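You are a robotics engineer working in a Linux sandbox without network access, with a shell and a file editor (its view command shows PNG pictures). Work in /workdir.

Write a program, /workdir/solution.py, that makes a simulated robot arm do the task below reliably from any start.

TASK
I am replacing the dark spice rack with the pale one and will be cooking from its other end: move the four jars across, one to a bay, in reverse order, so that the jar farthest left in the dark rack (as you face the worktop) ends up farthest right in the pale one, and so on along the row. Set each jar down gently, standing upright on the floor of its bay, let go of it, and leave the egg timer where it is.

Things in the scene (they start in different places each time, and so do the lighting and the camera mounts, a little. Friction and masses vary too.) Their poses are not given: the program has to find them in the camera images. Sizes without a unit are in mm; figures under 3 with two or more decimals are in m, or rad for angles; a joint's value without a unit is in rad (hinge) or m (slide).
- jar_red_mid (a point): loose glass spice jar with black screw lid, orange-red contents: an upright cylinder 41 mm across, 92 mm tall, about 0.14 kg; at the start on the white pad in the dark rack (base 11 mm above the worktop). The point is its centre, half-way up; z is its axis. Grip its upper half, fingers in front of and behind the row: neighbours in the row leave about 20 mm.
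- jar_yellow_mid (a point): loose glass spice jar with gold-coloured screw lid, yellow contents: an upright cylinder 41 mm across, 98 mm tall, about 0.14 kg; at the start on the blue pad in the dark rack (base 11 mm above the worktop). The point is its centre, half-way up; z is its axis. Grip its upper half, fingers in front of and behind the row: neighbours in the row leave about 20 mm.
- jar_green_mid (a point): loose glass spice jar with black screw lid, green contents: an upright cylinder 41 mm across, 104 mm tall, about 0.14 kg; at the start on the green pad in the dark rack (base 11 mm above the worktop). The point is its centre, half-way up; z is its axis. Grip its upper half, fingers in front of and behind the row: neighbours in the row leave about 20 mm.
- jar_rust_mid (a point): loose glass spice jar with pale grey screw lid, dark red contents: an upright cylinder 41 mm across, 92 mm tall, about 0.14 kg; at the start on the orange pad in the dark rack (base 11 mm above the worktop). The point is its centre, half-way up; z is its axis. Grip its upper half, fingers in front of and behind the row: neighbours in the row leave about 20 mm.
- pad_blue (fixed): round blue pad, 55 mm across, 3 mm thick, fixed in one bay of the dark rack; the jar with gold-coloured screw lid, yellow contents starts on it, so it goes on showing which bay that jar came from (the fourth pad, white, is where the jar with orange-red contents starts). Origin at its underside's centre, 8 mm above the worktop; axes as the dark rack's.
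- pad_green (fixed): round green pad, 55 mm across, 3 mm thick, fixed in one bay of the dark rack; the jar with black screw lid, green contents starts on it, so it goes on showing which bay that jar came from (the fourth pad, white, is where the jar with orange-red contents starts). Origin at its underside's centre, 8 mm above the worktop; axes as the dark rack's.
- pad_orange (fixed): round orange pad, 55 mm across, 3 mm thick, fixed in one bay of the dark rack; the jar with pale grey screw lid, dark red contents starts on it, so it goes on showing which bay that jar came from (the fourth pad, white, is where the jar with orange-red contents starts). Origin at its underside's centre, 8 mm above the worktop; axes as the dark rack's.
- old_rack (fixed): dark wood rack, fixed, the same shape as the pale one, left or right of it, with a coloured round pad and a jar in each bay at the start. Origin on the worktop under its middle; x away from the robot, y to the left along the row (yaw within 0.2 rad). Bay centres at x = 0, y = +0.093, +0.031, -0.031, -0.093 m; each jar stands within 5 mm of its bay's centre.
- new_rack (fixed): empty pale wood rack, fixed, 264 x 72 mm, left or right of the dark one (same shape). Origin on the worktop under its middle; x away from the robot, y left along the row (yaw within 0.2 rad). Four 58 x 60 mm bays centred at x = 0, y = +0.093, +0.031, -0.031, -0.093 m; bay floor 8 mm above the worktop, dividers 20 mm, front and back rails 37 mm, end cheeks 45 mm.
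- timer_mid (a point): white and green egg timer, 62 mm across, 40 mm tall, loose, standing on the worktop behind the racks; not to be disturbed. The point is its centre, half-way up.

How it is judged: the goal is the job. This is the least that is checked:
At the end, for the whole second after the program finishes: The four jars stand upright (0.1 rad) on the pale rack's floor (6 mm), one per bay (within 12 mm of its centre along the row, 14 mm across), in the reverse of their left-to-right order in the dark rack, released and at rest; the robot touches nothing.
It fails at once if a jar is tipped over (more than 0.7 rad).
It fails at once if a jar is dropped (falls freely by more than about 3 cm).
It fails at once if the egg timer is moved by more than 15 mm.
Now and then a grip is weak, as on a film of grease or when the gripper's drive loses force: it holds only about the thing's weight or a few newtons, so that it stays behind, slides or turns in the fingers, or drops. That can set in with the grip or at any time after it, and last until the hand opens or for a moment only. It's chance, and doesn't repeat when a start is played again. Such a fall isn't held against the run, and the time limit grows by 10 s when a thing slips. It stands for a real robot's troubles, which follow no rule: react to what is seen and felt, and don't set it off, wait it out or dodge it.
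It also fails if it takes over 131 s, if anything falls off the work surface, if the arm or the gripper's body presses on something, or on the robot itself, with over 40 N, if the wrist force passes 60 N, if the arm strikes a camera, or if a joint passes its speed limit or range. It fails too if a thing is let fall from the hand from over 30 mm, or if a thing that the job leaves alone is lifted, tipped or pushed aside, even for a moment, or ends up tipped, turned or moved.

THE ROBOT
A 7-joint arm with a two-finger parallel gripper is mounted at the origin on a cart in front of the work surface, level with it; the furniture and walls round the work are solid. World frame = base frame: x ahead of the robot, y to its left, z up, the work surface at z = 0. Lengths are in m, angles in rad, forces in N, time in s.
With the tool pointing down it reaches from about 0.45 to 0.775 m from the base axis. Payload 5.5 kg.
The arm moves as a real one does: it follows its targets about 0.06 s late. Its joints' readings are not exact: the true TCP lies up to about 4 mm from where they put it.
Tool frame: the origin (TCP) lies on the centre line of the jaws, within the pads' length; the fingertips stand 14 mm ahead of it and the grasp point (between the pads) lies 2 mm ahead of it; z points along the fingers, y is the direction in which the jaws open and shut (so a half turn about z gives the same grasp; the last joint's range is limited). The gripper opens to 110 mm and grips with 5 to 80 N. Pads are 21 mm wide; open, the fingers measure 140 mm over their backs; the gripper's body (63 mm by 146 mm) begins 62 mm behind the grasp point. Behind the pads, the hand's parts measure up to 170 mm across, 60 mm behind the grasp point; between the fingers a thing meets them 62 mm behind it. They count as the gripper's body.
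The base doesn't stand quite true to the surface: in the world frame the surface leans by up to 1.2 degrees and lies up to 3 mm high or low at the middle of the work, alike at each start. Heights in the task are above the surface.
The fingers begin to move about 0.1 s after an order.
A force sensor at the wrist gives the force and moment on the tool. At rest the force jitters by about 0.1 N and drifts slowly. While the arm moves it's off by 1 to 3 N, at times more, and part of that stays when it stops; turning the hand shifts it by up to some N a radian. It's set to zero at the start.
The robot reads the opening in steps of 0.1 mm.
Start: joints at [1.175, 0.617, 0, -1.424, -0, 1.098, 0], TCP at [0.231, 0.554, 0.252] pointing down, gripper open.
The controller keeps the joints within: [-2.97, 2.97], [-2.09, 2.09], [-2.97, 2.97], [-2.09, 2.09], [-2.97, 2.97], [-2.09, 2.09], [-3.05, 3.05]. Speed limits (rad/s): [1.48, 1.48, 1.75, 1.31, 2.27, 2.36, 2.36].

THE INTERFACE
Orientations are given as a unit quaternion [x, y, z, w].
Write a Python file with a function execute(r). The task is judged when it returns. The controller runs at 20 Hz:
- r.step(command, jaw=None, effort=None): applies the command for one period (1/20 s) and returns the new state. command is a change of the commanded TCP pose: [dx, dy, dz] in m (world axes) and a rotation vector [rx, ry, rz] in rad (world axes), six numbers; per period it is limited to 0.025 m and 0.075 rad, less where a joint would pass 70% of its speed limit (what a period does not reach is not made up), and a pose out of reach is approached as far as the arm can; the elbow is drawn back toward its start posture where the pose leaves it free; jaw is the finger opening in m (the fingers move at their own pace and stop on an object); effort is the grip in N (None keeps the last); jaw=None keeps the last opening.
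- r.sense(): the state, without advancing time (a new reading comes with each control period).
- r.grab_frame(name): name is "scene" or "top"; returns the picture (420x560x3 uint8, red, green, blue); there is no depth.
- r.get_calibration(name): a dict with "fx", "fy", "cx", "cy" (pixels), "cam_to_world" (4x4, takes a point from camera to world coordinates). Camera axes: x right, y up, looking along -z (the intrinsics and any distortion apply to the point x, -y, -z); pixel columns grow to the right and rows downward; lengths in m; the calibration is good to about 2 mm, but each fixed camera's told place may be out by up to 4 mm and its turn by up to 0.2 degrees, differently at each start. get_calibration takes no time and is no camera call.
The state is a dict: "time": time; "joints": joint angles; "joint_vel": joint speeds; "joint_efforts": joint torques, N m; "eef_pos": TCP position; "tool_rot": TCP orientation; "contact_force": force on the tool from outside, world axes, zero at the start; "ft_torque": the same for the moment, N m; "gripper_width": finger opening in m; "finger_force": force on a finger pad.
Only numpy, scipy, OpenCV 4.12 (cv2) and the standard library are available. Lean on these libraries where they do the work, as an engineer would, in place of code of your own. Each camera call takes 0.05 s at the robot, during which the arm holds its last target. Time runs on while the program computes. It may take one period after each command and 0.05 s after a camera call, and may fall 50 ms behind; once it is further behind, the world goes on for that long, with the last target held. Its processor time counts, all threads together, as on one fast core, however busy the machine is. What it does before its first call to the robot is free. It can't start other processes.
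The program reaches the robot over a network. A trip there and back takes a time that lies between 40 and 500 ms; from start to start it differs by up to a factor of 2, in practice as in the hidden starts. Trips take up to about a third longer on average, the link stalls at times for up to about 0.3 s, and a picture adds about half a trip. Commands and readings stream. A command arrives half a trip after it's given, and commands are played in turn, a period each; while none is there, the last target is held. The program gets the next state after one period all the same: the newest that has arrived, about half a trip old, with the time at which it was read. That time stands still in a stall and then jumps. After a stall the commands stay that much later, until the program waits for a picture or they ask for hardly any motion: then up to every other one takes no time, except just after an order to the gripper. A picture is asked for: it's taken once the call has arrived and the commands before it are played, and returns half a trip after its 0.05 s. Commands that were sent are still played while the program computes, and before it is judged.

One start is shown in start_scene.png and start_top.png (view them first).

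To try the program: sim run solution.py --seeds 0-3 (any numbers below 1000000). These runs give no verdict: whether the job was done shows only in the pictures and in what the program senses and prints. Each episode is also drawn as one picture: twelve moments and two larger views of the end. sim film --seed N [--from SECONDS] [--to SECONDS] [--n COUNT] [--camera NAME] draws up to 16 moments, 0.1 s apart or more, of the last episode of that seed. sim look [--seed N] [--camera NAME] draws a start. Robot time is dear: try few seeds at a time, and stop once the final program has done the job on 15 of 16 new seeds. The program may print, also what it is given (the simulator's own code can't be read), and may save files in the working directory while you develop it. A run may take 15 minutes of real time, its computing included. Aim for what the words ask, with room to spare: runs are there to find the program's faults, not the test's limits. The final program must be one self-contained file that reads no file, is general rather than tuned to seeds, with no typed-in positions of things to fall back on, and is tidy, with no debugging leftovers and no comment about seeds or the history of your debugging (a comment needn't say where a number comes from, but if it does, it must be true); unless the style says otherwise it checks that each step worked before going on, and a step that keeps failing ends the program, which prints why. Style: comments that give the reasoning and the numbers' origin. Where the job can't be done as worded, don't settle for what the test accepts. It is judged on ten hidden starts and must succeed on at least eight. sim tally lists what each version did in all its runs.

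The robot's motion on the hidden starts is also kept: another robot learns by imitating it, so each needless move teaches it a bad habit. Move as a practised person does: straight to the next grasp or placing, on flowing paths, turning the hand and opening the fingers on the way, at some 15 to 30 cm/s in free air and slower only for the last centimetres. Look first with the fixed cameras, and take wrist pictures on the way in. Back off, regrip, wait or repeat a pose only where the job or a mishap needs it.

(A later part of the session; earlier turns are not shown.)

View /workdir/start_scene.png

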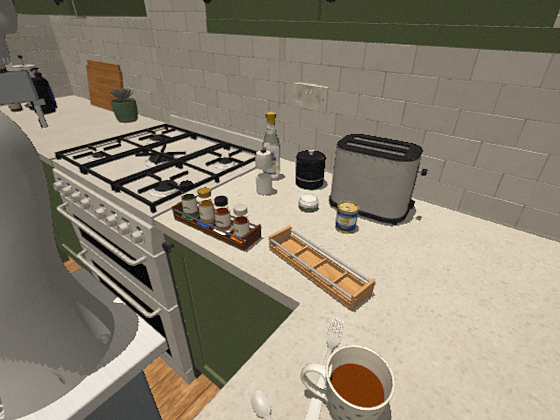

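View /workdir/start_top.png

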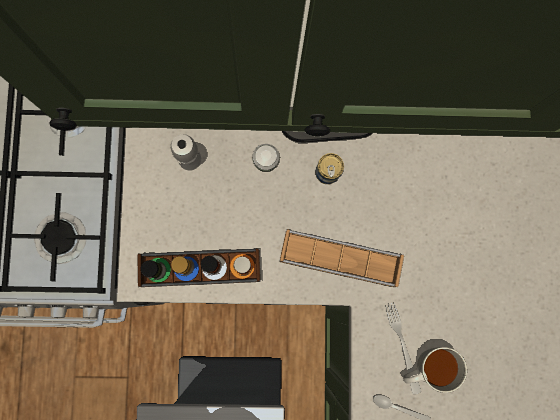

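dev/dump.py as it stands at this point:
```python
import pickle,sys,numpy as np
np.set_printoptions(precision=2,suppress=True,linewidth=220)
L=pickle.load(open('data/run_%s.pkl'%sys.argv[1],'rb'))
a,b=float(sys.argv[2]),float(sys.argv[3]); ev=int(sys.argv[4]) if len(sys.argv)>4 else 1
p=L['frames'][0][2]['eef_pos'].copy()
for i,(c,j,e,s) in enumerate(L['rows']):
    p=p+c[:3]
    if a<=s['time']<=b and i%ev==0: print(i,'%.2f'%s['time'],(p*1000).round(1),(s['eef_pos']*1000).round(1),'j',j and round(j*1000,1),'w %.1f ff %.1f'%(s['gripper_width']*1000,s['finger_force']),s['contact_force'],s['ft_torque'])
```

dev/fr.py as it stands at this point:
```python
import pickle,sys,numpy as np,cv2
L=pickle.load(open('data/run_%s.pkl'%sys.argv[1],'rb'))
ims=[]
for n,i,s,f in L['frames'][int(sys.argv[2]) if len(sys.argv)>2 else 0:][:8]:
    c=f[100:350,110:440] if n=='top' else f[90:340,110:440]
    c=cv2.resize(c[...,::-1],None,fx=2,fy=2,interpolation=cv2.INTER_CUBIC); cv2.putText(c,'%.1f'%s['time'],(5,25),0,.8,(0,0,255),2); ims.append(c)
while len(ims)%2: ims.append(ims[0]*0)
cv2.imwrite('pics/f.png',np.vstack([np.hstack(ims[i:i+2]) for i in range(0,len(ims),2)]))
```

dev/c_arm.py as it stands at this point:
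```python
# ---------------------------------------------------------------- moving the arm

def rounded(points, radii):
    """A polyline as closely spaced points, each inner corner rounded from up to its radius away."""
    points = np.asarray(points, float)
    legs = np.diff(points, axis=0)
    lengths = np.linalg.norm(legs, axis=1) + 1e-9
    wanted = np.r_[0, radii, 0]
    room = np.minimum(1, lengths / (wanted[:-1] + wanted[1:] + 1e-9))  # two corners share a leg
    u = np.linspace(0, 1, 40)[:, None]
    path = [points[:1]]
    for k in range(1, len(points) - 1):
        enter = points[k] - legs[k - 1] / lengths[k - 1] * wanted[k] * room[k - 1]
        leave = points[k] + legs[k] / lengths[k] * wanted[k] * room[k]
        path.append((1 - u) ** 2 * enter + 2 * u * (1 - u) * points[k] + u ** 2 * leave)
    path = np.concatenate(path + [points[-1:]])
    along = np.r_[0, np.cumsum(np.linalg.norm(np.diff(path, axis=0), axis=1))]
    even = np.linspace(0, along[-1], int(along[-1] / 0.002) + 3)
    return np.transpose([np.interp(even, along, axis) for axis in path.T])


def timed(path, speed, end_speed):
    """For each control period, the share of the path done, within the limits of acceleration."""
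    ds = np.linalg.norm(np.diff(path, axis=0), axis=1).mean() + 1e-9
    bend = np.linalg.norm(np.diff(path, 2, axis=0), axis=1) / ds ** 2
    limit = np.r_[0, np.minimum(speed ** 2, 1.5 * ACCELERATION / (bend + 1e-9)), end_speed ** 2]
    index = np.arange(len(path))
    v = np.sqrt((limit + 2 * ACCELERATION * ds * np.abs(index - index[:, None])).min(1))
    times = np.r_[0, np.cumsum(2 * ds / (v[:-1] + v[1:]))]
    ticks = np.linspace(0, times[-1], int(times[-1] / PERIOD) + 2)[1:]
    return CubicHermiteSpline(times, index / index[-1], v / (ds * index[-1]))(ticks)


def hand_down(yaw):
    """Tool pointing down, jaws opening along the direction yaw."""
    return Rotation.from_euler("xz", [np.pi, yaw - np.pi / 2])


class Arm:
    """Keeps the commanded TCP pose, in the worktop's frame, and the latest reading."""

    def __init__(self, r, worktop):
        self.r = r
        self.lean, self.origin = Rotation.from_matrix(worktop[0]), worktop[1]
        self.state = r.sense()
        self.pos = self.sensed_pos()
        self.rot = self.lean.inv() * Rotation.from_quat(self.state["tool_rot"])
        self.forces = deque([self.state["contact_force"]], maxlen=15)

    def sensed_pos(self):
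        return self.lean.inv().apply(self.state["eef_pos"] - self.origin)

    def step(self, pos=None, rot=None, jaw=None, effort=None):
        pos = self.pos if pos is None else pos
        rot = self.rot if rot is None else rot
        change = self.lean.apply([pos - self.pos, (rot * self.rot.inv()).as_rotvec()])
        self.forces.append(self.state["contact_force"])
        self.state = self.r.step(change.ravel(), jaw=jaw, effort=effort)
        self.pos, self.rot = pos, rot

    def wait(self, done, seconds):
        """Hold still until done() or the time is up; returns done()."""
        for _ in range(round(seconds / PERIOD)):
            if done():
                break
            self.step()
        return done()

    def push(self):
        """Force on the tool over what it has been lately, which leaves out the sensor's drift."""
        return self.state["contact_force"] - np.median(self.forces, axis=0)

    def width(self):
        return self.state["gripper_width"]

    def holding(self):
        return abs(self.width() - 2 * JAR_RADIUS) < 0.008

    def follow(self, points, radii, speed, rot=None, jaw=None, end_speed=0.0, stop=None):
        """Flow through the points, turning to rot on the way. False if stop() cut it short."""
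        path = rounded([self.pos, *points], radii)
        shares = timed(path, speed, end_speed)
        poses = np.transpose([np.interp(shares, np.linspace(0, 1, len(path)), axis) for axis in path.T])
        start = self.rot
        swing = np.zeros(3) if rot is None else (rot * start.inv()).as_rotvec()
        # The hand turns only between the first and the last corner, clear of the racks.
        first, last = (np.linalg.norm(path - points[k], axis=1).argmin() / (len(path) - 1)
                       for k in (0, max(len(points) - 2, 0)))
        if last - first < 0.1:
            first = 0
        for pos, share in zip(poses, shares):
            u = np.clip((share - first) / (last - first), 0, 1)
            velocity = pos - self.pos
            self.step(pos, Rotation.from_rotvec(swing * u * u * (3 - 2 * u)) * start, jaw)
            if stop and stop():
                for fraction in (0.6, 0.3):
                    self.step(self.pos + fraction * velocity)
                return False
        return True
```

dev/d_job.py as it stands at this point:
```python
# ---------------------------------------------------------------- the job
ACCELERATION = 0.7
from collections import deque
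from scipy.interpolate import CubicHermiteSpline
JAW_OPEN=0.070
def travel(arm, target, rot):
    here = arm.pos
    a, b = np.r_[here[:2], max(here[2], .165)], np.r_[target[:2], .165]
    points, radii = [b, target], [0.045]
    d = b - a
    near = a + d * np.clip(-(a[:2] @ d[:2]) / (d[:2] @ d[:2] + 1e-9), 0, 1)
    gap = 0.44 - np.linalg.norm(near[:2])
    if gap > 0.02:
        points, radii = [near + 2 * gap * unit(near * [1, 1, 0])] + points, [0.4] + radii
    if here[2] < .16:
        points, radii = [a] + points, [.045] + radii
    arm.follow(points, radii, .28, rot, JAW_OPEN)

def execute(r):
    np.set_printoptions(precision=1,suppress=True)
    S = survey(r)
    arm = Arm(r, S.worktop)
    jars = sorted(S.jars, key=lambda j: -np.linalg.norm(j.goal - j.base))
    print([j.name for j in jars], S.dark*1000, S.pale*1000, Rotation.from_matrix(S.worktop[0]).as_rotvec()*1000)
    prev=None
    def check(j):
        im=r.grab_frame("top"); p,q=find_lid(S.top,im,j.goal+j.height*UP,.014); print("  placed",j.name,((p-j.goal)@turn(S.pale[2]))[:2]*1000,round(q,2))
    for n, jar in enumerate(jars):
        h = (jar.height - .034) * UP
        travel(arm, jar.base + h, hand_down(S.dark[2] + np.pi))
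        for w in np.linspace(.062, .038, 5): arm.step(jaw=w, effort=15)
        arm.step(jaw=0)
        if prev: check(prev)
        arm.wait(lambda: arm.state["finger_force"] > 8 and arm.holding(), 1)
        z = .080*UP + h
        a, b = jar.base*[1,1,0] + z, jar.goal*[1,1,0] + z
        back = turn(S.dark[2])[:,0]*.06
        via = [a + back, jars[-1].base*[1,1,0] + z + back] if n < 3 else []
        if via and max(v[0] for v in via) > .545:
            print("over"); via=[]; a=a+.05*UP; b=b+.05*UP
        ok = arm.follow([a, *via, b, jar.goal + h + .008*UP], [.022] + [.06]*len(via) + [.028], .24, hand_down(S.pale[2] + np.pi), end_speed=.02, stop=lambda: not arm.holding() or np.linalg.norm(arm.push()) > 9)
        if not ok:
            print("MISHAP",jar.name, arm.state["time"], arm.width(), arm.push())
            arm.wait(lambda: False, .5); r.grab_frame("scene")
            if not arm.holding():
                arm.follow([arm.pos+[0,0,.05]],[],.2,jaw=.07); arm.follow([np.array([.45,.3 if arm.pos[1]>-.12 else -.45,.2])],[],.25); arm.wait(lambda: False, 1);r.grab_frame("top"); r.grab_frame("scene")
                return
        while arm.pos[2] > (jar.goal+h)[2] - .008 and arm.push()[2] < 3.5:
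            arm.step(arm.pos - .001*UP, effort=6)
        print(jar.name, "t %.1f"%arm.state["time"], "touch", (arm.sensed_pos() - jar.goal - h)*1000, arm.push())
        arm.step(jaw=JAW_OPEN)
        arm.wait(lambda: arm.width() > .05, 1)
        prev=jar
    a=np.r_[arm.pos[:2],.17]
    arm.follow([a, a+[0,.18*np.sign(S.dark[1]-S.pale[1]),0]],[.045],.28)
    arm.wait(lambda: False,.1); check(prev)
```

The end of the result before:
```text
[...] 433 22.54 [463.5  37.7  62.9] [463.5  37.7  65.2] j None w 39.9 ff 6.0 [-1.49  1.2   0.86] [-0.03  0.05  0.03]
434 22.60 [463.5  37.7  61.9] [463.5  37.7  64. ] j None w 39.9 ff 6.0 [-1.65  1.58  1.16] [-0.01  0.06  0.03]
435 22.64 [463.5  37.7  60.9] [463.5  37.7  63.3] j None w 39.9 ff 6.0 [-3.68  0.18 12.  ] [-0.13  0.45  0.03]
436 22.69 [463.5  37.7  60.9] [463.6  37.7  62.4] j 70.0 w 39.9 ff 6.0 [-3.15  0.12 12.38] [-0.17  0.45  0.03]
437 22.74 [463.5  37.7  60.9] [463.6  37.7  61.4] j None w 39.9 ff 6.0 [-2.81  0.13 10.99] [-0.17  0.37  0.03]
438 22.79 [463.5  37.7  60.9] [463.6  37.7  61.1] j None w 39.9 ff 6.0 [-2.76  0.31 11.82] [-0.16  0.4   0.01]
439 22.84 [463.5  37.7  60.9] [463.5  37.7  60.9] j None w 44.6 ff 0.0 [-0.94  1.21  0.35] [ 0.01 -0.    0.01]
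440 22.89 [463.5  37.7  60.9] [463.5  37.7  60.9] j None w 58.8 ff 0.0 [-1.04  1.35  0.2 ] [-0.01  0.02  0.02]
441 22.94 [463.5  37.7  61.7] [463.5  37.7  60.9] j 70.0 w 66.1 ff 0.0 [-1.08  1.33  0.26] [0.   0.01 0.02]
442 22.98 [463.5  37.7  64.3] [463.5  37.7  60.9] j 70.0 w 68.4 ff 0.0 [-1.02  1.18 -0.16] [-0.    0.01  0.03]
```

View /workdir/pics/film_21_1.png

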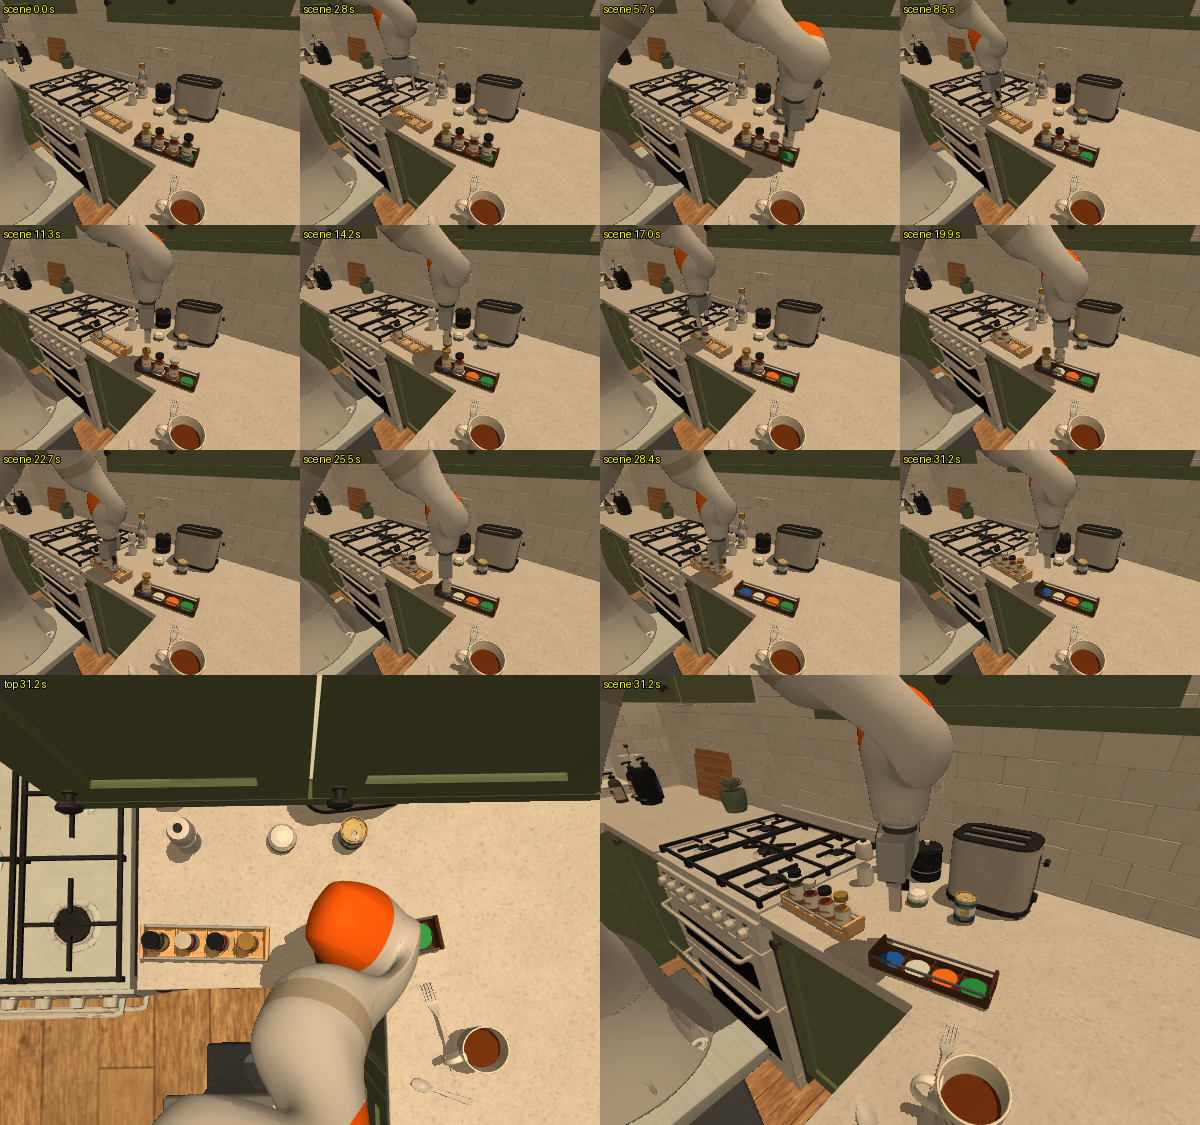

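```bash
cd /workdir; python3 - <<'E'
s=open('dev/c_arm.py').read()
s=s.replace('''        self.forces.append(self.state["contact_force"])
        self.state = self.r.step(change.ravel(), jaw=jaw, effort=effort)
''','''        state = self.r.step(change.ravel(), jaw=jaw, effort=effort)
        self.fresh = state["time"] > self.state["time"]  # not so while the link stalls
        if self.fresh:
            self.forces.append(state["contact_force"])
        self.state = state
''').replace("maxlen=15)","maxlen=20)\n        self.fresh = True").replace('deque([self.state["contact_force"]],','deque([self.state["contact_force"]] * 2,')
s=s.replace('''    def width(self):''','''    def blocked(self):
        """A force that lasts. A stall of the link jerks the hand by 10 N, but for one reading."""
        before, now = np.array(self.forces)[-2:] - np.median(self.forces, axis=0)
        return min(np.linalg.norm(now), before @ unit(now + 1e-9)) > 8

    def width(self):''')
s=s.replace('''    index = np.arange(len(path))
''','''    index = np.arange(len(path))
    if end_speed:  # heading for a touch, which is felt 0.2 s late: keep 0.3 s from the end
        limit = np.minimum(limit, (end_speed + ds * index[::-1] / 0.3) ** 2)
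''')
open('dev/c_arm.py','w').write(s)
s=open('dev/d_job.py').read()
s=s.replace("np.linalg.norm(arm.push()) > 9","arm.blocked()").replace("arm.step(arm.pos - .001*UP, effort=6)","arm.step(arm.pos - .001*UP*arm.fresh, effort=6)")
s=s.replace("            if not arm.holding():","            if not arm.holding() or np.linalg.norm((arm.pos-jar.goal)[:2])>.004:\n                if arm.holding(): return")
s=s.replace("        prev=jar\n","        prev=jar\n")
open('dev/d_job.py','w').write(s)
E
cat dev/a_head.py dev/b_vis.py dev/c_arm.py dev/d_job.py dev/logw.py > dev/run.py; sim run dev/run.py --seeds 2-9 | grep -v drawn
```

```text
seed 2: ran (30.06 s, 0.28 s of it while the program computed)
  peaks (forces smoothed over 0.04 s; joint_speed as a share of its limit): {'wrist_N': 11.72, 'joint_speed': 0.43}
  printed:
    ['green', 'red', 'rust', 'yellow'] [ 454.1   46.4 -164.9] [ 470.5 -270.3 -180.9] [17.9  5.5  0. ]
    green t 7.8 touch [-0.  -0.   1.2] [-1.4 -0.6 12.7]
      placed green [3.9 2.1] 0.76
    red t 15.0 touch [ 0.  -0.1  0.6] [-2.4  0.1 12.8]
      placed red [3.8 2.8] 0.74
    rust t 21.1 touch [-0.   0.   7.3] [-0.8  0.4  5.5]
      placed rust [3.8 2.8] 0.83
    yellow t 26.6 touch [ 0.1 -0.1 -0.4] [-2.2 -0.9 12.2]
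      placed yellow [4.6 2.3] 0.74
    log 2975a
seed 3: ran (31.37 s, 0.29 s of it while the program computed)
  peaks (forces smoothed over 0.04 s; joint_speed as a share of its limit): {'wrist_N': 11.4, 'joint_speed': 0.43}
  printed:
    ['green', 'yellow', 'rust', 'red'] [ 444.  -289.6   32.9] [ 443.5   38.5 -137.5] [6.4 0.  0. ]
    green t 9.3 touch [-0.  -0.   4.1] [-1.  -0.1  5. ]
      placed green [-0.3  2.1] 0.72
    yellow t 16.5 touch [-0.  0.  3.] [-0.8  1.4 13.5]
      placed yellow [0.3 2.9] 0.89
    rust t 23.1 touch [0.  0.  1.4] [-2.  -0.8 13. ]
      placed rust [0.4 2.2] 0.91
    red t 28.1 touch [0.  0.  0.4] [-2.  -0.5 12.9]
      placed red [ 1.5 -0.5] 0.7
    log b69a7
seed 4: ran (32.04 s, 0.24 s of it while the program computed)
  peaks (forces smoothed over 0.04 s; joint_speed as a share of its limit): {'wrist_N': 11.98, 'joint_speed': 0.44}
  printed:
    ['rust', 'green', 'yellow', 'red'] [ 483.6   51.  -172.4] [ 465.7 -290.4 -133.7] [9.2 1.6 0. ]
    over
    rust t 8.3 touch [ 0. -0. -2.] [0.  0.3 2.4]
      placed rust [-0.7 -0.1] 0.9
    over
    green t 16.4 touch [ 0.1 -0.1 -2.7] [-2.2  0.1 14. ]
      placed green [-1.4 -0.2] 0.73
    yellow t 23.1 touch [ 0.  -0.1 -2.1] [-2.2 -0.1 13.4]
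      placed yellow [ 0.1 -0.7] 0.88
    red t 28.6 touch [ 0.  -0.  -4.3] [-0.2 -0.   2.3]
      placed red [-0.6 -0.8] 0.7
    log 8f3cf
seed 5: ran (33.12 s, 0.26 s of it while the program computed)
  peaks (forces smoothed over 0.04 s; joint_speed as a share of its limit): {'wrist_N': 12.68, 'joint_speed': 0.42}
  printed:
    ['red', 'yellow', 'rust', 'green'] [ 441.7 -290.9  -88.9] [ 479.8   61.5 -185.6] [ 6.4 -0.2  0. ]
    red t 9.9 touch [0.  0.  3.9] [-1.8  1.3 14.7]
      placed red [0.4 1.5] 0.72
    yellow t 17.5 touch [-0.  -0.   3.3] [-2.2  1.4 11.4]
      placed yellow [1.  2.3] 0.88
    rust t 24.1 touch [0.  0.  1.9] [-2.8 -0.6 14.1]
      placed rust [1.2 0.9] 0.9
    green t 29.6 touch [-0.  -0.   1.3] [-1.5  0.9 10.8]
      placed green [0.6 0.8] 0.76
    log 5ab68
seed 6: ran (31.35 s, 0.31 s of it while the program computed)
  peaks (forces smoothed over 0.04 s; joint_speed as a share of its limit): {'wrist_N': 12.02, 'joint_speed': 0.45}
  printed:
    ['red', 'yellow', 'rust', 'green'] [468.2  45.7 -50.4] [ 491.5 -277.4  -67.1] [14.7  4.2  0. ]
    red t 8.1 touch [-0.   0.  -0.2] [-1.4 -1.6 11.3]
      placed red [4.7 2.4] 0.68
    yellow t 15.7 touch [ 0.  -0.1 -0.5] [-1.9  0.7 13.6]
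      placed yellow [4.8 1.7] 0.86
    rust t 22.5 touch [ 0.  -0.1 -0.4] [-2.5  0.1 13.1]
      placed rust [4.7 2.4] 0.92
    green t 27.9 touch [-0.  -0.  -0.2] [-1.6 -1.5 13.3]
      placed green [4.  3.1] 0.7
    log e1f8e
seed 7: ran (10.81 s, 0.24 s of it while the program computed)
  peaks (forces smoothed over 0.04 s; joint_speed as a share of its limit): {'wrist_N': 8.11, 'joint_speed': 0.38}
  printed:
    ['green', 'red', 'rust', 'yellow'] [ 455.3 -265.5 -110.4] [471.2  67.  128. ] [14.6 -1.   0. ]
    MISHAP green 6.075 0.0028 [-1.   0.2  1.6]
    log f49d8
seed 8: ran (32.33 s, 0.2 s of it while the program computed)
  peaks (forces smoothed over 0.04 s; joint_speed as a share of its limit): {'wrist_N': 11.52, 'joint_speed': 0.47}
  printed:
    ['red', 'yellow', 'green', 'rust'] [457.3  69.8 112.5] [ 484.2 -289.9  -52.1] [13.3  1.2  0. ]
    red t 8.1 touch [-0.   0.  -0.9] [-1.  -0.5  7.1]
      placed red [2.8 0.8] 0.8
    yellow t 16.0 touch [-0.   0.  -0.7] [-0.9 -1.1 11.1]
      placed yellow [2.8 0.8] 0.87
    green t 22.9 touch [-0.  -0.  -0.7] [-1.9 -0.7 14.3]
      placed green [1.3 2.2] 0.73
    rust t 28.7 touch [ 0.  -0.  -0.6] [-2.   0.5 13.1]
      placed rust [2.7 2.2] 0.91
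    log 83b4f
seed 9: ran (32.15 s, 0.24 s of it while the program computed)
  peaks (forces smoothed over 0.04 s; joint_speed as a share of its limit): {'wrist_N': 11.3, 'joint_speed': 0.39}
  printed:
    ['yellow', 'rust', 'green', 'red'] [ 477.4 -262.6  109.1] [485.4  43.7 164.2] [13.5 -1.7  0. ]
    over
    yellow t 9.6 touch [0.  0.  0.4] [-0.3  0.7 13.7]
      placed yellow [4.3 4.3] 0.89
    rust t 16.8 touch [0. 0. 0.] [-1.1 -0.2 12.8]
      placed rust [4.3 4.3] 0.9
    green t 23.3 touch [ 0.1  0.  -0.6] [-1.4 -0.4 12.7]
      placed green [4.  2.9] 0.72
    red t 28.6 touch [ 0.1 -0.  -0.7] [-1.7 -0.4 12.2]
      placed red [4.7 2.8] 0.76
    log cd14d
8 run
```

```bash
cd /workdir; python3 dev/dump.py f49d8 4.6 6.3; echo; python3 dev/dump.py 2975a 19.6 21.5;echo;  python3 dev/dump.py 8f3cf 7.2 8.6; echo; python3 dev/dump.py 8f3cf 27.4 28.8; python3 dev/fr.py f49d8 2
```

View /workdir/pics/f.png

```text
81 4.62 [ 447.1 -361.9   79.8] [ 447.  -362.6  117.5] j 70.0 w 70.0 ff 0.0 [-1.55 -1.72 -0.08] [-0.09  0.04  0.01]
82 4.67 [ 447.1 -361.9   77.2] [ 446.9 -362.5  106.4] j 70.0 w 70.0 ff 0.0 [-1.1  -1.23 -1.08] [-0.02  0.03  0.01]
83 4.71 [ 447.1 -361.9   76.3] [ 446.9 -362.3   99.9] j 70.0 w 70.0 ff 0.0 [-0.01 -1.09 -1.33] [-0.    0.03  0.01]
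84 4.78 [ 447.1 -361.9   76.3] [ 446.9 -362.    88.2] j 62.0 w 70.0 ff 0.0 [-0.48 -0.2  -1.18] [-0.03  0.01  0.02]
85 4.83 [ 447.1 -361.9   76.3] [ 446.9 -361.9   83.6] j 56.0 w 70.0 ff 0.0 [-1.17 -0.37 -1.4 ] [-0.02  0.03  0.01]
86 4.88 [ 447.1 -361.9   76.3] [ 446.9 -361.8   79.4] j 50.0 w 70.0 ff 0.0 [-0.95 -0.86 -1.35] [-0.    0.03 -0.  ]
87 4.91 [ 447.1 -361.9   76.3] [ 446.9 -361.8   77.7] j 44.0 w 70.0 ff 0.0 [-0.73 -1.03 -2.01] [-0.03  0.01  0.02]
88 4.97 [ 447.1 -361.9   76.3] [ 446.9 -361.8   76.2] j 38.0 w 70.0 ff 0.0 [-0.44 -0.9  -0.53] [-0.03  0.03  0.02]
89 5.03 [ 447.1 -361.9   76.3] [ 447.  -361.8   76.2] j 0 w 69.4 ff 0.0 [-0.41 -0.95  0.21] [-0.03  0.02  0.01]
90 5.08 [ 447.1 -361.9   76.3] [ 447.  -361.9   76.2] j None w 64.1 ff 0.0 [-0.49 -0.86  0.44] [-0.03  0.03  0.02]
91 5.12 [ 447.1 -361.9   76.3] [ 447.  -361.9   76.3] j None w 58.3 ff 0.0 [-0.5  -0.89  0.45] [-0.03  0.04  0.01]
92 5.17 [ 447.1 -361.9   76.3] [ 447.1 -361.9   76.3] j None w 52.3 ff 0.0 [-0.52 -1.01  0.3 ] [-0.03  0.02  0.01]
93 5.23 [ 447.1 -361.9   76.3] [ 447.1 -361.9   76.3] j None w 45.0 ff 0.0 [-0.68 -1.03  0.32] [-0.04  0.03  0.02]
94 5.27 [ 447.1 -361.9   76.3] [ 447.  -361.9   76.3] j None w 41.5 ff 0.0 [-0.57 -1.05  0.43] [-0.03  0.03  0.02]
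95 5.33 [ 447.1 -361.9   76.3] [ 447.1 -361.9   76.3] j None w 39.7 ff 15.0 [-0.84 -1.08  0.06] [-0.04  0.05  0.02]
96 5.38 [ 447.1 -361.9   77.2] [ 447.1 -361.9   76.3] j None w 39.7 ff 15.0 [-0.82 -1.19  0.04] [-0.05  0.03  0.01]
97 5.43 [ 447.1 -361.9   79.7] [ 447.1 -361.9   76.3] j None w 39.7 ff 15.0 [-0.67 -1.1  -0.1 ] [-0.06  0.03  0.02]
98 5.48 [ 447.1 -362.    84. ] [ 447.1 -361.9   76.3] j None w 39.7 ff 15.0 [-0.73 -1.15 -0.09] [-0.06  0.04  0.02]
99 5.53 [ 447.1 -362.1   90. ] [ 447.  -361.9   76.3] j None w 39.8 ff 11.0 [-0.71 -1.11 -0.2 ] [-0.06  0.04  0.01]
100 5.58 [ 447.  -362.2   97.7] [ 447.  -361.9   76.5] j None w 39.8 ff 10.4 [-0.79 -0.78 -1.47] [-0.03  0.03  0.01]
101 5.62 [ 447.  -362.3  107.1] [ 447.  -361.8   77.7] j None w 39.8 ff 10.4 [-0.46 -1.07 -2.44] [-0.03  0.01  0.01]
102 5.67 [ 447.  -362.5  118. ] [ 446.9 -361.8   80.5] j None w 39.8 ff 10.3 [-0.24 -1.19 -2.55] [-0.01  0.01  0.02]
103 5.72 [ 447.2 -362.7  127.7] [ 446.9 -361.9   85. ] j None w 39.8 ff 10.3 [-1.11 -0.41 -2.44] [-0.01  0.01  0.01]
104 5.78 [ 448.8 -363.   135.5] [ 446.9 -362.    91.3] j None w 39.8 ff 10.3 [-1.34 -0.65 -2.32] [-0.02  0.02  0.01]
105 5.83 [ 452.  -363.4  141. ] [ 446.9 -362.1   99.2] j None w 39.8 ff 10.3 [-1.91 -1.34 -1.75] [-0.02  0.02  0.  ]
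106 5.88 [ 456.7 -364.   144.2] [ 446.9 -362.3  108.9] j None w 39.7 ff 10.3 [-0.51 -0.53 -1.34] [-0.03  0.03  0.02]
107 5.92 [ 463.2 -364.7  145.3] [ 447.  -362.5  119.2] j None w 39.4 ff 10.3 [-0.96 -1.33 -1.54] [-0.04  0.04  0.01]
108 5.97 [ 471.6 -365.   145.3] [ 447.7 -362.7  128.7] j None w 23.3 ff 0.0 [-1.6  -1.44  1.42] [-0.02  0.05  0.  ]
109 6.03 [ 476.6 -365.1  145.3] [ 449.6 -363.2  136.3] j None w 8.2 ff 0.0 [-1.61 -1.04  1.9 ] [-0.03  0.09  0.02]
110 6.08 [ 479.1 -365.2  145.3] [ 453.1 -363.7  141.5] j None w 2.8 ff 0.0 [-1.72 -0.9   1.47] [-0.02  0.09  0.01]
111 6.13 [ 479.1 -365.2  145.3] [ 459.1 -364.4  144.7] j None w 0.8 ff 0.0 [-2.31 -0.71  1.49] [-0.02  0.12  0.02]
112 6.17 [ 479.1 -365.2  145.3] [ 463.6 -364.8  145.4] j None w 0.5 ff 0.0 [-1.96 -1.01  1.19] [-0.06  0.13  0.02]
113 6.22 [ 479.1 -365.2  145.3] [ 472.  -365.1  145.5] j None w 0.5 ff 0.0 [ 0.79 -0.61  0.48] [-0.03 -0.1   0.01]
114 6.28 [ 479.1 -365.2  145.3] [ 476.8 -365.1  145.4] j None w 0.5 ff 0.0 [ 1.06 -0.35  0.86] [-0.02 -0.1   0.01]

367 19.61 [ 487.8 -134.6  136.5] [495.2 -71.1 137.6] j None w 39.7 ff 15.0 [-0.8  -1.16 -1.49] [ 0.01  0.01 -0.01]
368 19.66 [ 486.6 -146.5  136.3] [493.5 -83.  137.4] j None w 39.7 ff 15.0 [ 0.08 -0.28 -1.63] [-0.01  0.01  0.  ]
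369 19.71 [ 485.4 -158.4  136.1] [492.  -94.9 137.2] j None w 39.7 ff 15.0 [-0.79 -0.79 -1.13] [-0.  0. -0.]
370 19.76 [ 484.2 -170.3  135.9] [ 490.7 -106.8  137. ] j None w 39.7 ff 15.0 [-0.8  -0.48 -0.76] [0.   0.02 0.01]
371 19.82 [ 483.  -182.2  135.7] [ 489.3 -120.7  136.7] j None w 39.7 ff 15.0 [-0.27 -0.46 -0.89] [-0.01 -0.    0.  ]
372 19.86 [ 481.7 -194.2  135.5] [ 488.2 -130.6  136.6] j None w 39.7 ff 15.0 [-1.35 -0.41 -1.8 ] [-0.01 -0.    0.  ]
373 19.92 [ 480.5 -206.1  135.3] [ 486.8 -144.5  136.3] j None w 39.7 ff 15.0 [-1.67  0.36 -1.82] [-0.01 -0.    0.  ]
374 19.96 [ 479.4 -217.1  135. ] [ 485.8 -154.4  136.2] j None w 39.7 ff 15.0 [-0.77  0.61 -2.28] [-0.01 -0.   -0.  ]
375 20.01 [ 478.5 -226.2  133.3] [ 484.6 -166.3  135.9] j None w 39.7 ff 15.0 [-1.15 -1.54 -0.76] [-0.01 -0.01  0.01]
376 20.06 [ 477.7 -233.   129.7] [ 483.4 -178.2  135.7] j None w 39.7 ff 15.0 [-0.96  0.03 -0.57] [-0.   -0.02 -0.  ]
377 20.11 [ 477.2 -237.8  124.3] [ 482.2 -190.1  135.5] j None w 39.7 ff 15.0 [-0.49  0.13 -1.16] [-0.   -0.01  0.02]
378 20.16 [ 476.9 -240.8  116.9] [ 481.  -202.   135.3] j None w 39.7 ff 15.0 [-0.56 -0.57 -0.67] [-0.07 -0.    0.01]
379 20.21 [ 476.7 -241.8  108.9] [ 479.8 -213.3  135. ] j None w 39.7 ff 15.0 [-0.31 -1.05 -0.13] [-0.14  0.01  0.02]
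380 20.26 [ 476.7 -241.7  102.2] [ 478.8 -223.1  133.8] j None w 39.7 ff 15.0 [-0.56 -2.32  1.08] [-0.19  0.02  0.01]
381 20.31 [ 476.6 -241.6   96.4] [ 478.1 -230.8  130.8] j None w 39.7 ff 15.0 [-0.34 -2.98  1.54] [-0.18  0.    0.01]
382 20.36 [ 476.6 -241.5   91.5] [ 477.5 -236.4  126.1] j None w 39.7 ff 15.0 [-0.97 -2.87  0.94] [-0.17  0.01  0.  ]
383 20.42 [ 476.6 -241.4   87.4] [ 477.  -240.4  118.2] j None w 39.7 ff 15.0 [-1.31 -2.66  0.3 ] [-0.15  0.    0.  ]
384 20.45 [ 476.6 -241.4   83.9] [ 476.8 -241.5  113.1] j None w 39.7 ff 15.0 [-0.55 -2.   -1.05] [-0.12 -0.   -0.  ]
385 20.51 [ 476.5 -241.3   81. ] [ 476.6 -241.9  104.5] j None w 39.7 ff 15.0 [-1.78 -0.53 -2.91] [-0.02  0.01  0.02]
386 20.56 [ 476.5 -241.3   78.5] [ 476.5 -241.7   98.3] j None w 39.7 ff 15.0 [-0.62  0.35 -2.34] [-0.01  0.    0.01]
387 20.61 [ 476.5 -241.2   76.4] [ 476.5 -241.5   93.1] j None w 39.7 ff 15.0 [-0.54  0.82 -1.95] [ 0.   -0.02 -0.  ]
388 20.66 [ 476.5 -241.2   74.6] [ 476.5 -241.4   88.8] j None w 39.7 ff 15.0 [-0.44  0.38 -1.54] [-0.   -0.01  0.01]
389 20.70 [ 476.5 -241.2   73. ] [ 476.5 -241.3   85.6] j None w 39.7 ff 15.0 [-0.06  0.54 -2.05] [-0.   -0.01  0.01]
390 20.77 [ 476.5 -241.2   71.8] [ 476.5 -241.3   81.5] j None w 39.7 ff 15.0 [-0.3   0.21 -1.37] [-0.01 -0.    0.  ]
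391 20.81 [ 476.5 -241.1   70.7] [ 476.5 -241.2   79.3] j None w 39.7 ff 15.0 [-0.93 -0.06 -1.76] [ 0.   -0.01  0.  ]
392 20.86 [ 476.5 -241.1   69.7] [ 476.4 -241.2   77. ] j None w 39.7 ff 15.0 [-0.76 -0.65 -1.7 ] [-0.01 -0.01  0.  ]
393 20.91 [ 476.5 -241.1   68.7] [ 476.4 -241.2   75.1] j None w 39.7 ff 15.0 [-0.82 -0.15 -1.16] [-0.02 -0.    0.  ]
394 20.96 [ 476.5 -241.1   67.7] [ 476.4 -241.2   73.5] j None w 39.8 ff 7.6 [-0.3  -0.39 -0.82] [-0.01 -0.01  0.01]
395 21.01 [ 476.5 -241.1   66.7] [ 476.4 -241.1   72.1] j None w 39.7 ff 15.0 [-0.18  0.28 -0.92] [-0.01 -0.02  0.01]
396 21.07 [ 476.5 -241.    65.7] [ 476.4 -241.1   70.8] j None w 39.8 ff 6.0 [-0.65  0.53 -1.17] [-0.01 -0.01  0.  ]
397 21.11 [ 476.5 -241.    64.7] [ 476.4 -241.1   69.9] j None w 39.8 ff 6.0 [-1.38  0.12  4.39] [-0.14  0.07  0.01]
398 21.15 [ 476.5 -241.    64.7] [ 476.5 -241.2   69.3] j 70.0 w 39.8 ff 6.0 [-2.87 -0.26 11.2 ] [ 0.    0.37 -0.01]
399 21.19 [ 476.5 -241.    64.7] [ 476.6 -241.2   68.5] j None w 39.8 ff 6.0 [-3.11 -0.54 11.26] [-0.09  0.38  0.  ]
400 21.26 [ 476.5 -241.    64.7] [ 476.6 -241.2   67.3] j None w 39.8 ff 6.0 [-2.88 -0.5  11.04] [-0.15  0.34 -0.01]
401 21.32 [ 476.5 -241.    64.7] [ 476.6 -241.2   66.1] j None w 39.8 ff 6.0 [-2.5  -0.66 11.16] [-0.18  0.33  0.  ]
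402 21.37 [ 476.5 -241.    64.7] [ 476.6 -241.2   65.2] j None w 39.8 ff 6.0 [-2.02 -1.14 10.15] [-0.21  0.25  0.01]
403 21.41 [ 476.5 -241.    64.7] [ 476.6 -241.2   64.9] j None w 39.8 ff 6.0 [-1.94 -1.36 10.6 ] [-0.22  0.27 -0.  ]
404 21.46 [ 476.5 -241.    64.7] [ 476.5 -241.1   64.8] j None w 44.6 ff 0.0 [-0.44 -0.29 -0.14] [-0.02 -0.02  0.  ]
405 21.50 [ 476.5 -241.    64.7] [ 476.5 -241.1   64.7] j None w 56.6 ff 0.0 [-0.46 -0.12 -0.02] [ 0.   -0.02  0.  ]

133 7.23 [ 453.5 -383.4   79.7] [ 453.4 -383.4  101.3] j None w 39.7 ff 15.0 [ 0.76  1.11 -2.06] [ 0.05 -0.02  0.02]
134 7.26 [ 453.5 -383.3   77.5] [ 453.4 -383.4   98.6] j None w 39.7 ff 15.0 [ 0.82  1.52 -1.91] [ 0.04 -0.04  0.02]
135 7.33 [ 453.5 -383.3   75.8] [ 453.4 -383.4   91.3] j None w 39.7 ff 15.0 [ 1.62  1.71 -1.61] [ 0.05 -0.03  0.02]
136 7.38 [ 453.5 -383.3   74.2] [ 453.4 -383.3   88. ] j None w 39.7 ff 15.0 [ 0.73  1.13 -1.98] [ 0.04 -0.03  0.01]
137 7.42 [ 453.5 -383.3   72.9] [ 453.4 -383.3   84.6] j None w 39.7 ff 15.0 [ 0.81  1.64 -1.77] [ 0.05 -0.02  0.03]
138 7.48 [ 453.5 -383.3   71.8] [ 453.4 -383.3   81.3] j None w 39.7 ff 15.0 [ 0.57  1.13 -1.52] [ 0.04 -0.01  0.03]
139 7.52 [ 453.5 -383.3   70.8] [ 453.4 -383.3   79.6] j None w 39.7 ff 15.0 [ 0.28  1.28 -1.73] [ 0.05 -0.    0.02]
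140 7.58 [ 453.5 -383.3   69.8] [ 453.4 -383.3   76.9] j None w 39.7 ff 15.0 [ 0.65  1.29 -1.73] [ 0.04 -0.02  0.02]
141 7.62 [ 453.5 -383.3   68.8] [ 453.4 -383.3   75.7] j None w 39.7 ff 15.0 [ 0.93  1.4  -1.5 ] [ 0.04 -0.02  0.02]
142 7.68 [ 453.5 -383.3   67.8] [ 453.4 -383.3   73.7] j None w 39.7 ff 15.0 [ 1.06  1.21 -1.62] [ 0.04 -0.01  0.01]
143 7.72 [ 453.5 -383.2   66.8] [ 453.4 -383.2   72.7] j None w 39.8 ff 5.9 [ 1.24  1.44 -1.57] [ 0.05 -0.03  0.02]
144 7.78 [ 453.5 -383.2   65.8] [ 453.4 -383.2   71.5] j None w 39.8 ff 6.0 [ 1.32  1.33 -1.53] [ 0.06 -0.02  0.02]
145 7.83 [ 453.5 -383.2   64.8] [ 453.4 -383.2   70.5] j None w 39.8 ff 6.0 [ 1.54  1.45 -1.63] [ 0.05 -0.04  0.02]
146 7.87 [ 453.5 -383.2   63.8] [ 453.4 -383.2   69.8] j None w 39.8 ff 6.0 [ 1.74  1.67 -1.17] [ 0.04 -0.04  0.03]
147 7.93 [ 453.5 -383.2   62.8] [ 453.4 -383.2   68.5] j None w 39.8 ff 6.0 [ 0.99  2.14 -0.57] [ 0.06 -0.02  0.02]
148 7.98 [ 453.5 -383.2   61.8] [ 453.4 -383.2   67.5] j None w 39.8 ff 6.0 [1.37 1.74 0.25] [ 0.04 -0.1   0.03]
149 8.03 [ 453.5 -383.2   60.8] [ 453.5 -383.3   66.7] j None w 39.8 ff 6.0 [0.92 1.58 0.8 ] [ 0.05 -0.01  0.02]
150 8.07 [ 453.5 -383.2   59.8] [ 453.5 -383.3   65.7] j None w 39.8 ff 6.0 [0.9  1.23 0.39] [ 0.03 -0.01  0.01]
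151 8.13 [ 453.4 -383.2   58.8] [ 453.5 -383.2   64.5] j None w 39.8 ff 6.0 [0.9  1.22 0.32] [ 0.03 -0.02  0.02]
152 8.18 [ 453.4 -383.2   57.8] [ 453.5 -383.2   63.5] j None w 39.8 ff 6.0 [1.04 1.07 0.47] [ 0.04 -0.03  0.01]
153 8.23 [ 453.4 -383.1   56.8] [ 453.5 -383.2   62.5] j None w 39.8 ff 6.0 [1.33 1.59 0.77] [ 0.05 -0.03  0.02]
154 8.27 [ 453.4 -383.1   55.8] [ 453.5 -383.2   61.9] j None w 39.8 ff 6.0 [1.01 1.69 0.88] [ 0.05 -0.03  0.03]
155 8.33 [ 453.4 -383.1   55.8] [ 453.5 -383.2   60.5] j 70.0 w 39.8 ff 6.0 [0.69 1.95 0.76] [ 0.06 -0.03  0.03]
156 8.38 [ 453.4 -383.1   55.8] [ 453.5 -383.2   59.5] j None w 39.8 ff 6.0 [0.7  1.38 0.56] [ 0.05 -0.03  0.03]
157 8.41 [ 453.4 -383.1   55.8] [ 453.5 -383.2   59. ] j None w 39.8 ff 6.0 [0.54 1.47 0.64] [ 0.05 -0.02  0.03]
158 8.48 [ 453.4 -383.1   55.8] [ 453.5 -383.2   57.5] j None w 39.8 ff 6.0 [0.53 1.54 0.74] [ 0.04 -0.04  0.02]
159 8.53 [ 453.4 -383.1   55.8] [ 453.5 -383.2   56.7] j None w 39.8 ff 6.0 [0.55 1.23 0.28] [ 0.06 -0.03  0.02]
160 8.58 [ 453.4 -383.1   55.8] [ 453.4 -383.1   55.9] j None w 39.9 ff 6.0 [ 0.99  1.13 -0.07] [ 0.06 -0.06  0.01]

522 27.43 [ 478.3 -199.1   86.7] [ 478.2 -199.4  104. ] j None w 39.7 ff 15.0 [ 0.78  1.61 -2.71] [ 0.04 -0.    0.02]
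523 27.48 [ 478.3 -199.    83.8] [ 478.2 -199.2   98.4] j None w 39.7 ff 15.0 [ 0.89  1.18 -2.57] [ 0.05 -0.01  0.02]
524 27.52 [ 478.3 -199.    81.3] [ 478.2 -199.1   94.4] j None w 39.7 ff 15.0 [ 0.8   1.37 -1.65] [ 0.04 -0.02  0.  ]
525 27.57 [ 478.3 -199.    79.2] [ 478.2 -199.1   90.3] j None w 39.7 ff 15.0 [ 0.63  1.38 -1.32] [ 0.05 -0.03  0.01]
526 27.61 [ 478.3 -199.    77.4] [ 478.2 -199.    87.3] j None w 39.7 ff 15.0 [ 0.08  1.   -1.59] [ 0.05 -0.01  0.02]
527 27.67 [ 478.3 -199.    75.9] [ 478.2 -199.    83.8] j None w 39.7 ff 15.0 [ 0.49  1.12 -1.91] [ 0.04 -0.02  0.02]
528 27.72 [ 478.3 -199.    74.6] [ 478.2 -199.    81.3] j None w 39.7 ff 15.0 [ 1.22  0.94 -1.85] [ 0.03 -0.03  0.01]
529 27.77 [ 478.3 -199.    73.5] [ 478.2 -199.    79.2] j None w 39.7 ff 15.0 [ 0.56  1.17 -1.47] [ 0.04 -0.01  0.01]
530 27.82 [ 478.3 -198.9   72.5] [ 478.2 -199.    77.1] j None w 39.7 ff 15.0 [ 0.76  1.06 -0.8 ] [ 0.04 -0.02  0.02]
531 27.88 [ 478.3 -198.9   71.5] [ 478.2 -198.9   75.6] j None w 39.7 ff 15.0 [ 0.61  1.29 -0.87] [ 0.04 -0.01  0.02]
532 27.92 [ 478.3 -198.9   70.5] [ 478.2 -198.9   74.6] j None w 39.7 ff 15.0 [ 0.77  1.43 -1.01] [ 0.05 -0.02  0.02]
533 27.95 [ 478.3 -198.9   69.5] [ 478.2 -198.9   73.8] j None w 39.8 ff 6.0 [ 0.68  1.21 -1.15] [ 0.03 -0.03  0.02]
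534 28.02 [ 478.3 -198.9   68.5] [ 478.2 -198.9   72.3] j None w 39.8 ff 6.0 [ 0.7   1.23 -1.47] [ 0.04 -0.02  0.02]
535 28.07 [ 478.3 -198.9   67.5] [ 478.2 -198.9   71.3] j None w 39.8 ff 6.0 [ 0.55  1.47 -1.53] [ 0.04 -0.01  0.02]
536 28.11 [ 478.3 -198.9   66.5] [ 478.2 -198.9   70.6] j None w 39.8 ff 6.0 [ 0.78  1.52 -1.49] [ 0.05 -0.02  0.02]
537 28.18 [ 478.3 -198.9   65.5] [ 478.2 -198.9   69.3] j None w 39.8 ff 6.0 [0.   0.98 0.13] [-0.1   0.09  0.03]
538 28.23 [ 478.3 -198.9   64.5] [ 478.2 -198.9   68.3] j None w 39.8 ff 6.0 [0.54 0.97 0.61] [0.01 0.02 0.02]
539 28.27 [ 478.2 -198.9   63.5] [ 478.3 -198.9   67.5] j None w 39.8 ff 6.0 [1.07 1.03 0.61] [ 0.01 -0.    0.03]
540 28.32 [ 478.2 -198.9   62.5] [ 478.3 -198.9   66.5] j None w 39.8 ff 6.0 [0.88 0.47 1.02] [ 0.02 -0.01  0.02]
541 28.32 [ 478.2 -198.8   61.5] [ 478.3 -198.9   66.5] j None w 39.8 ff 6.0 [0.88 0.47 1.02] [ 0.02 -0.01  0.02]
542 28.43 [ 478.2 -198.8   61.5] [ 478.3 -198.9   64.4] j None w 39.8 ff 6.0 [1.03 1.05 1.38] [ 0.01 -0.    0.02]
543 28.47 [ 478.2 -198.8   60.5] [ 478.3 -198.9   63.5] j None w 39.8 ff 6.0 [0.78 1.12 0.96] [ 0.02 -0.01  0.01]
544 28.52 [ 478.2 -198.8   59.5] [ 478.3 -198.9   62.4] j None w 39.8 ff 6.0 [0.69 0.87 0.91] [ 0.03 -0.01  0.01]
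545 28.57 [ 478.2 -198.8   58.5] [ 478.2 -198.8   61.7] j None w 39.8 ff 6.0 [0.92 1.19 0.42] [ 0.05 -0.08  0.  ]
546 28.62 [ 478.2 -198.8   57.5] [ 478.3 -198.8   61.2] j None w 39.8 ff 6.0 [0.46 1.07 1.51] [0.02 0.02 0.02]
547 28.67 [ 478.2 -198.8   57.5] [ 478.3 -198.9   60.5] j 70.0 w 39.8 ff 6.0 [0.42 0.79 1.52] [0.03 0.01 0.01]
548 28.70 [ 478.2 -198.8   57.5] [ 478.3 -198.9   59.9] j None w 39.8 ff 6.0 [0.66 0.93 1.23] [ 0.02 -0.01  0.02]
549 28.77 [ 478.2 -198.8   57.5] [ 478.3 -198.8   58.4] j None w 39.8 ff 6.0 [0.85 1.43 0.65] [ 0.05 -0.03  0.02]
```

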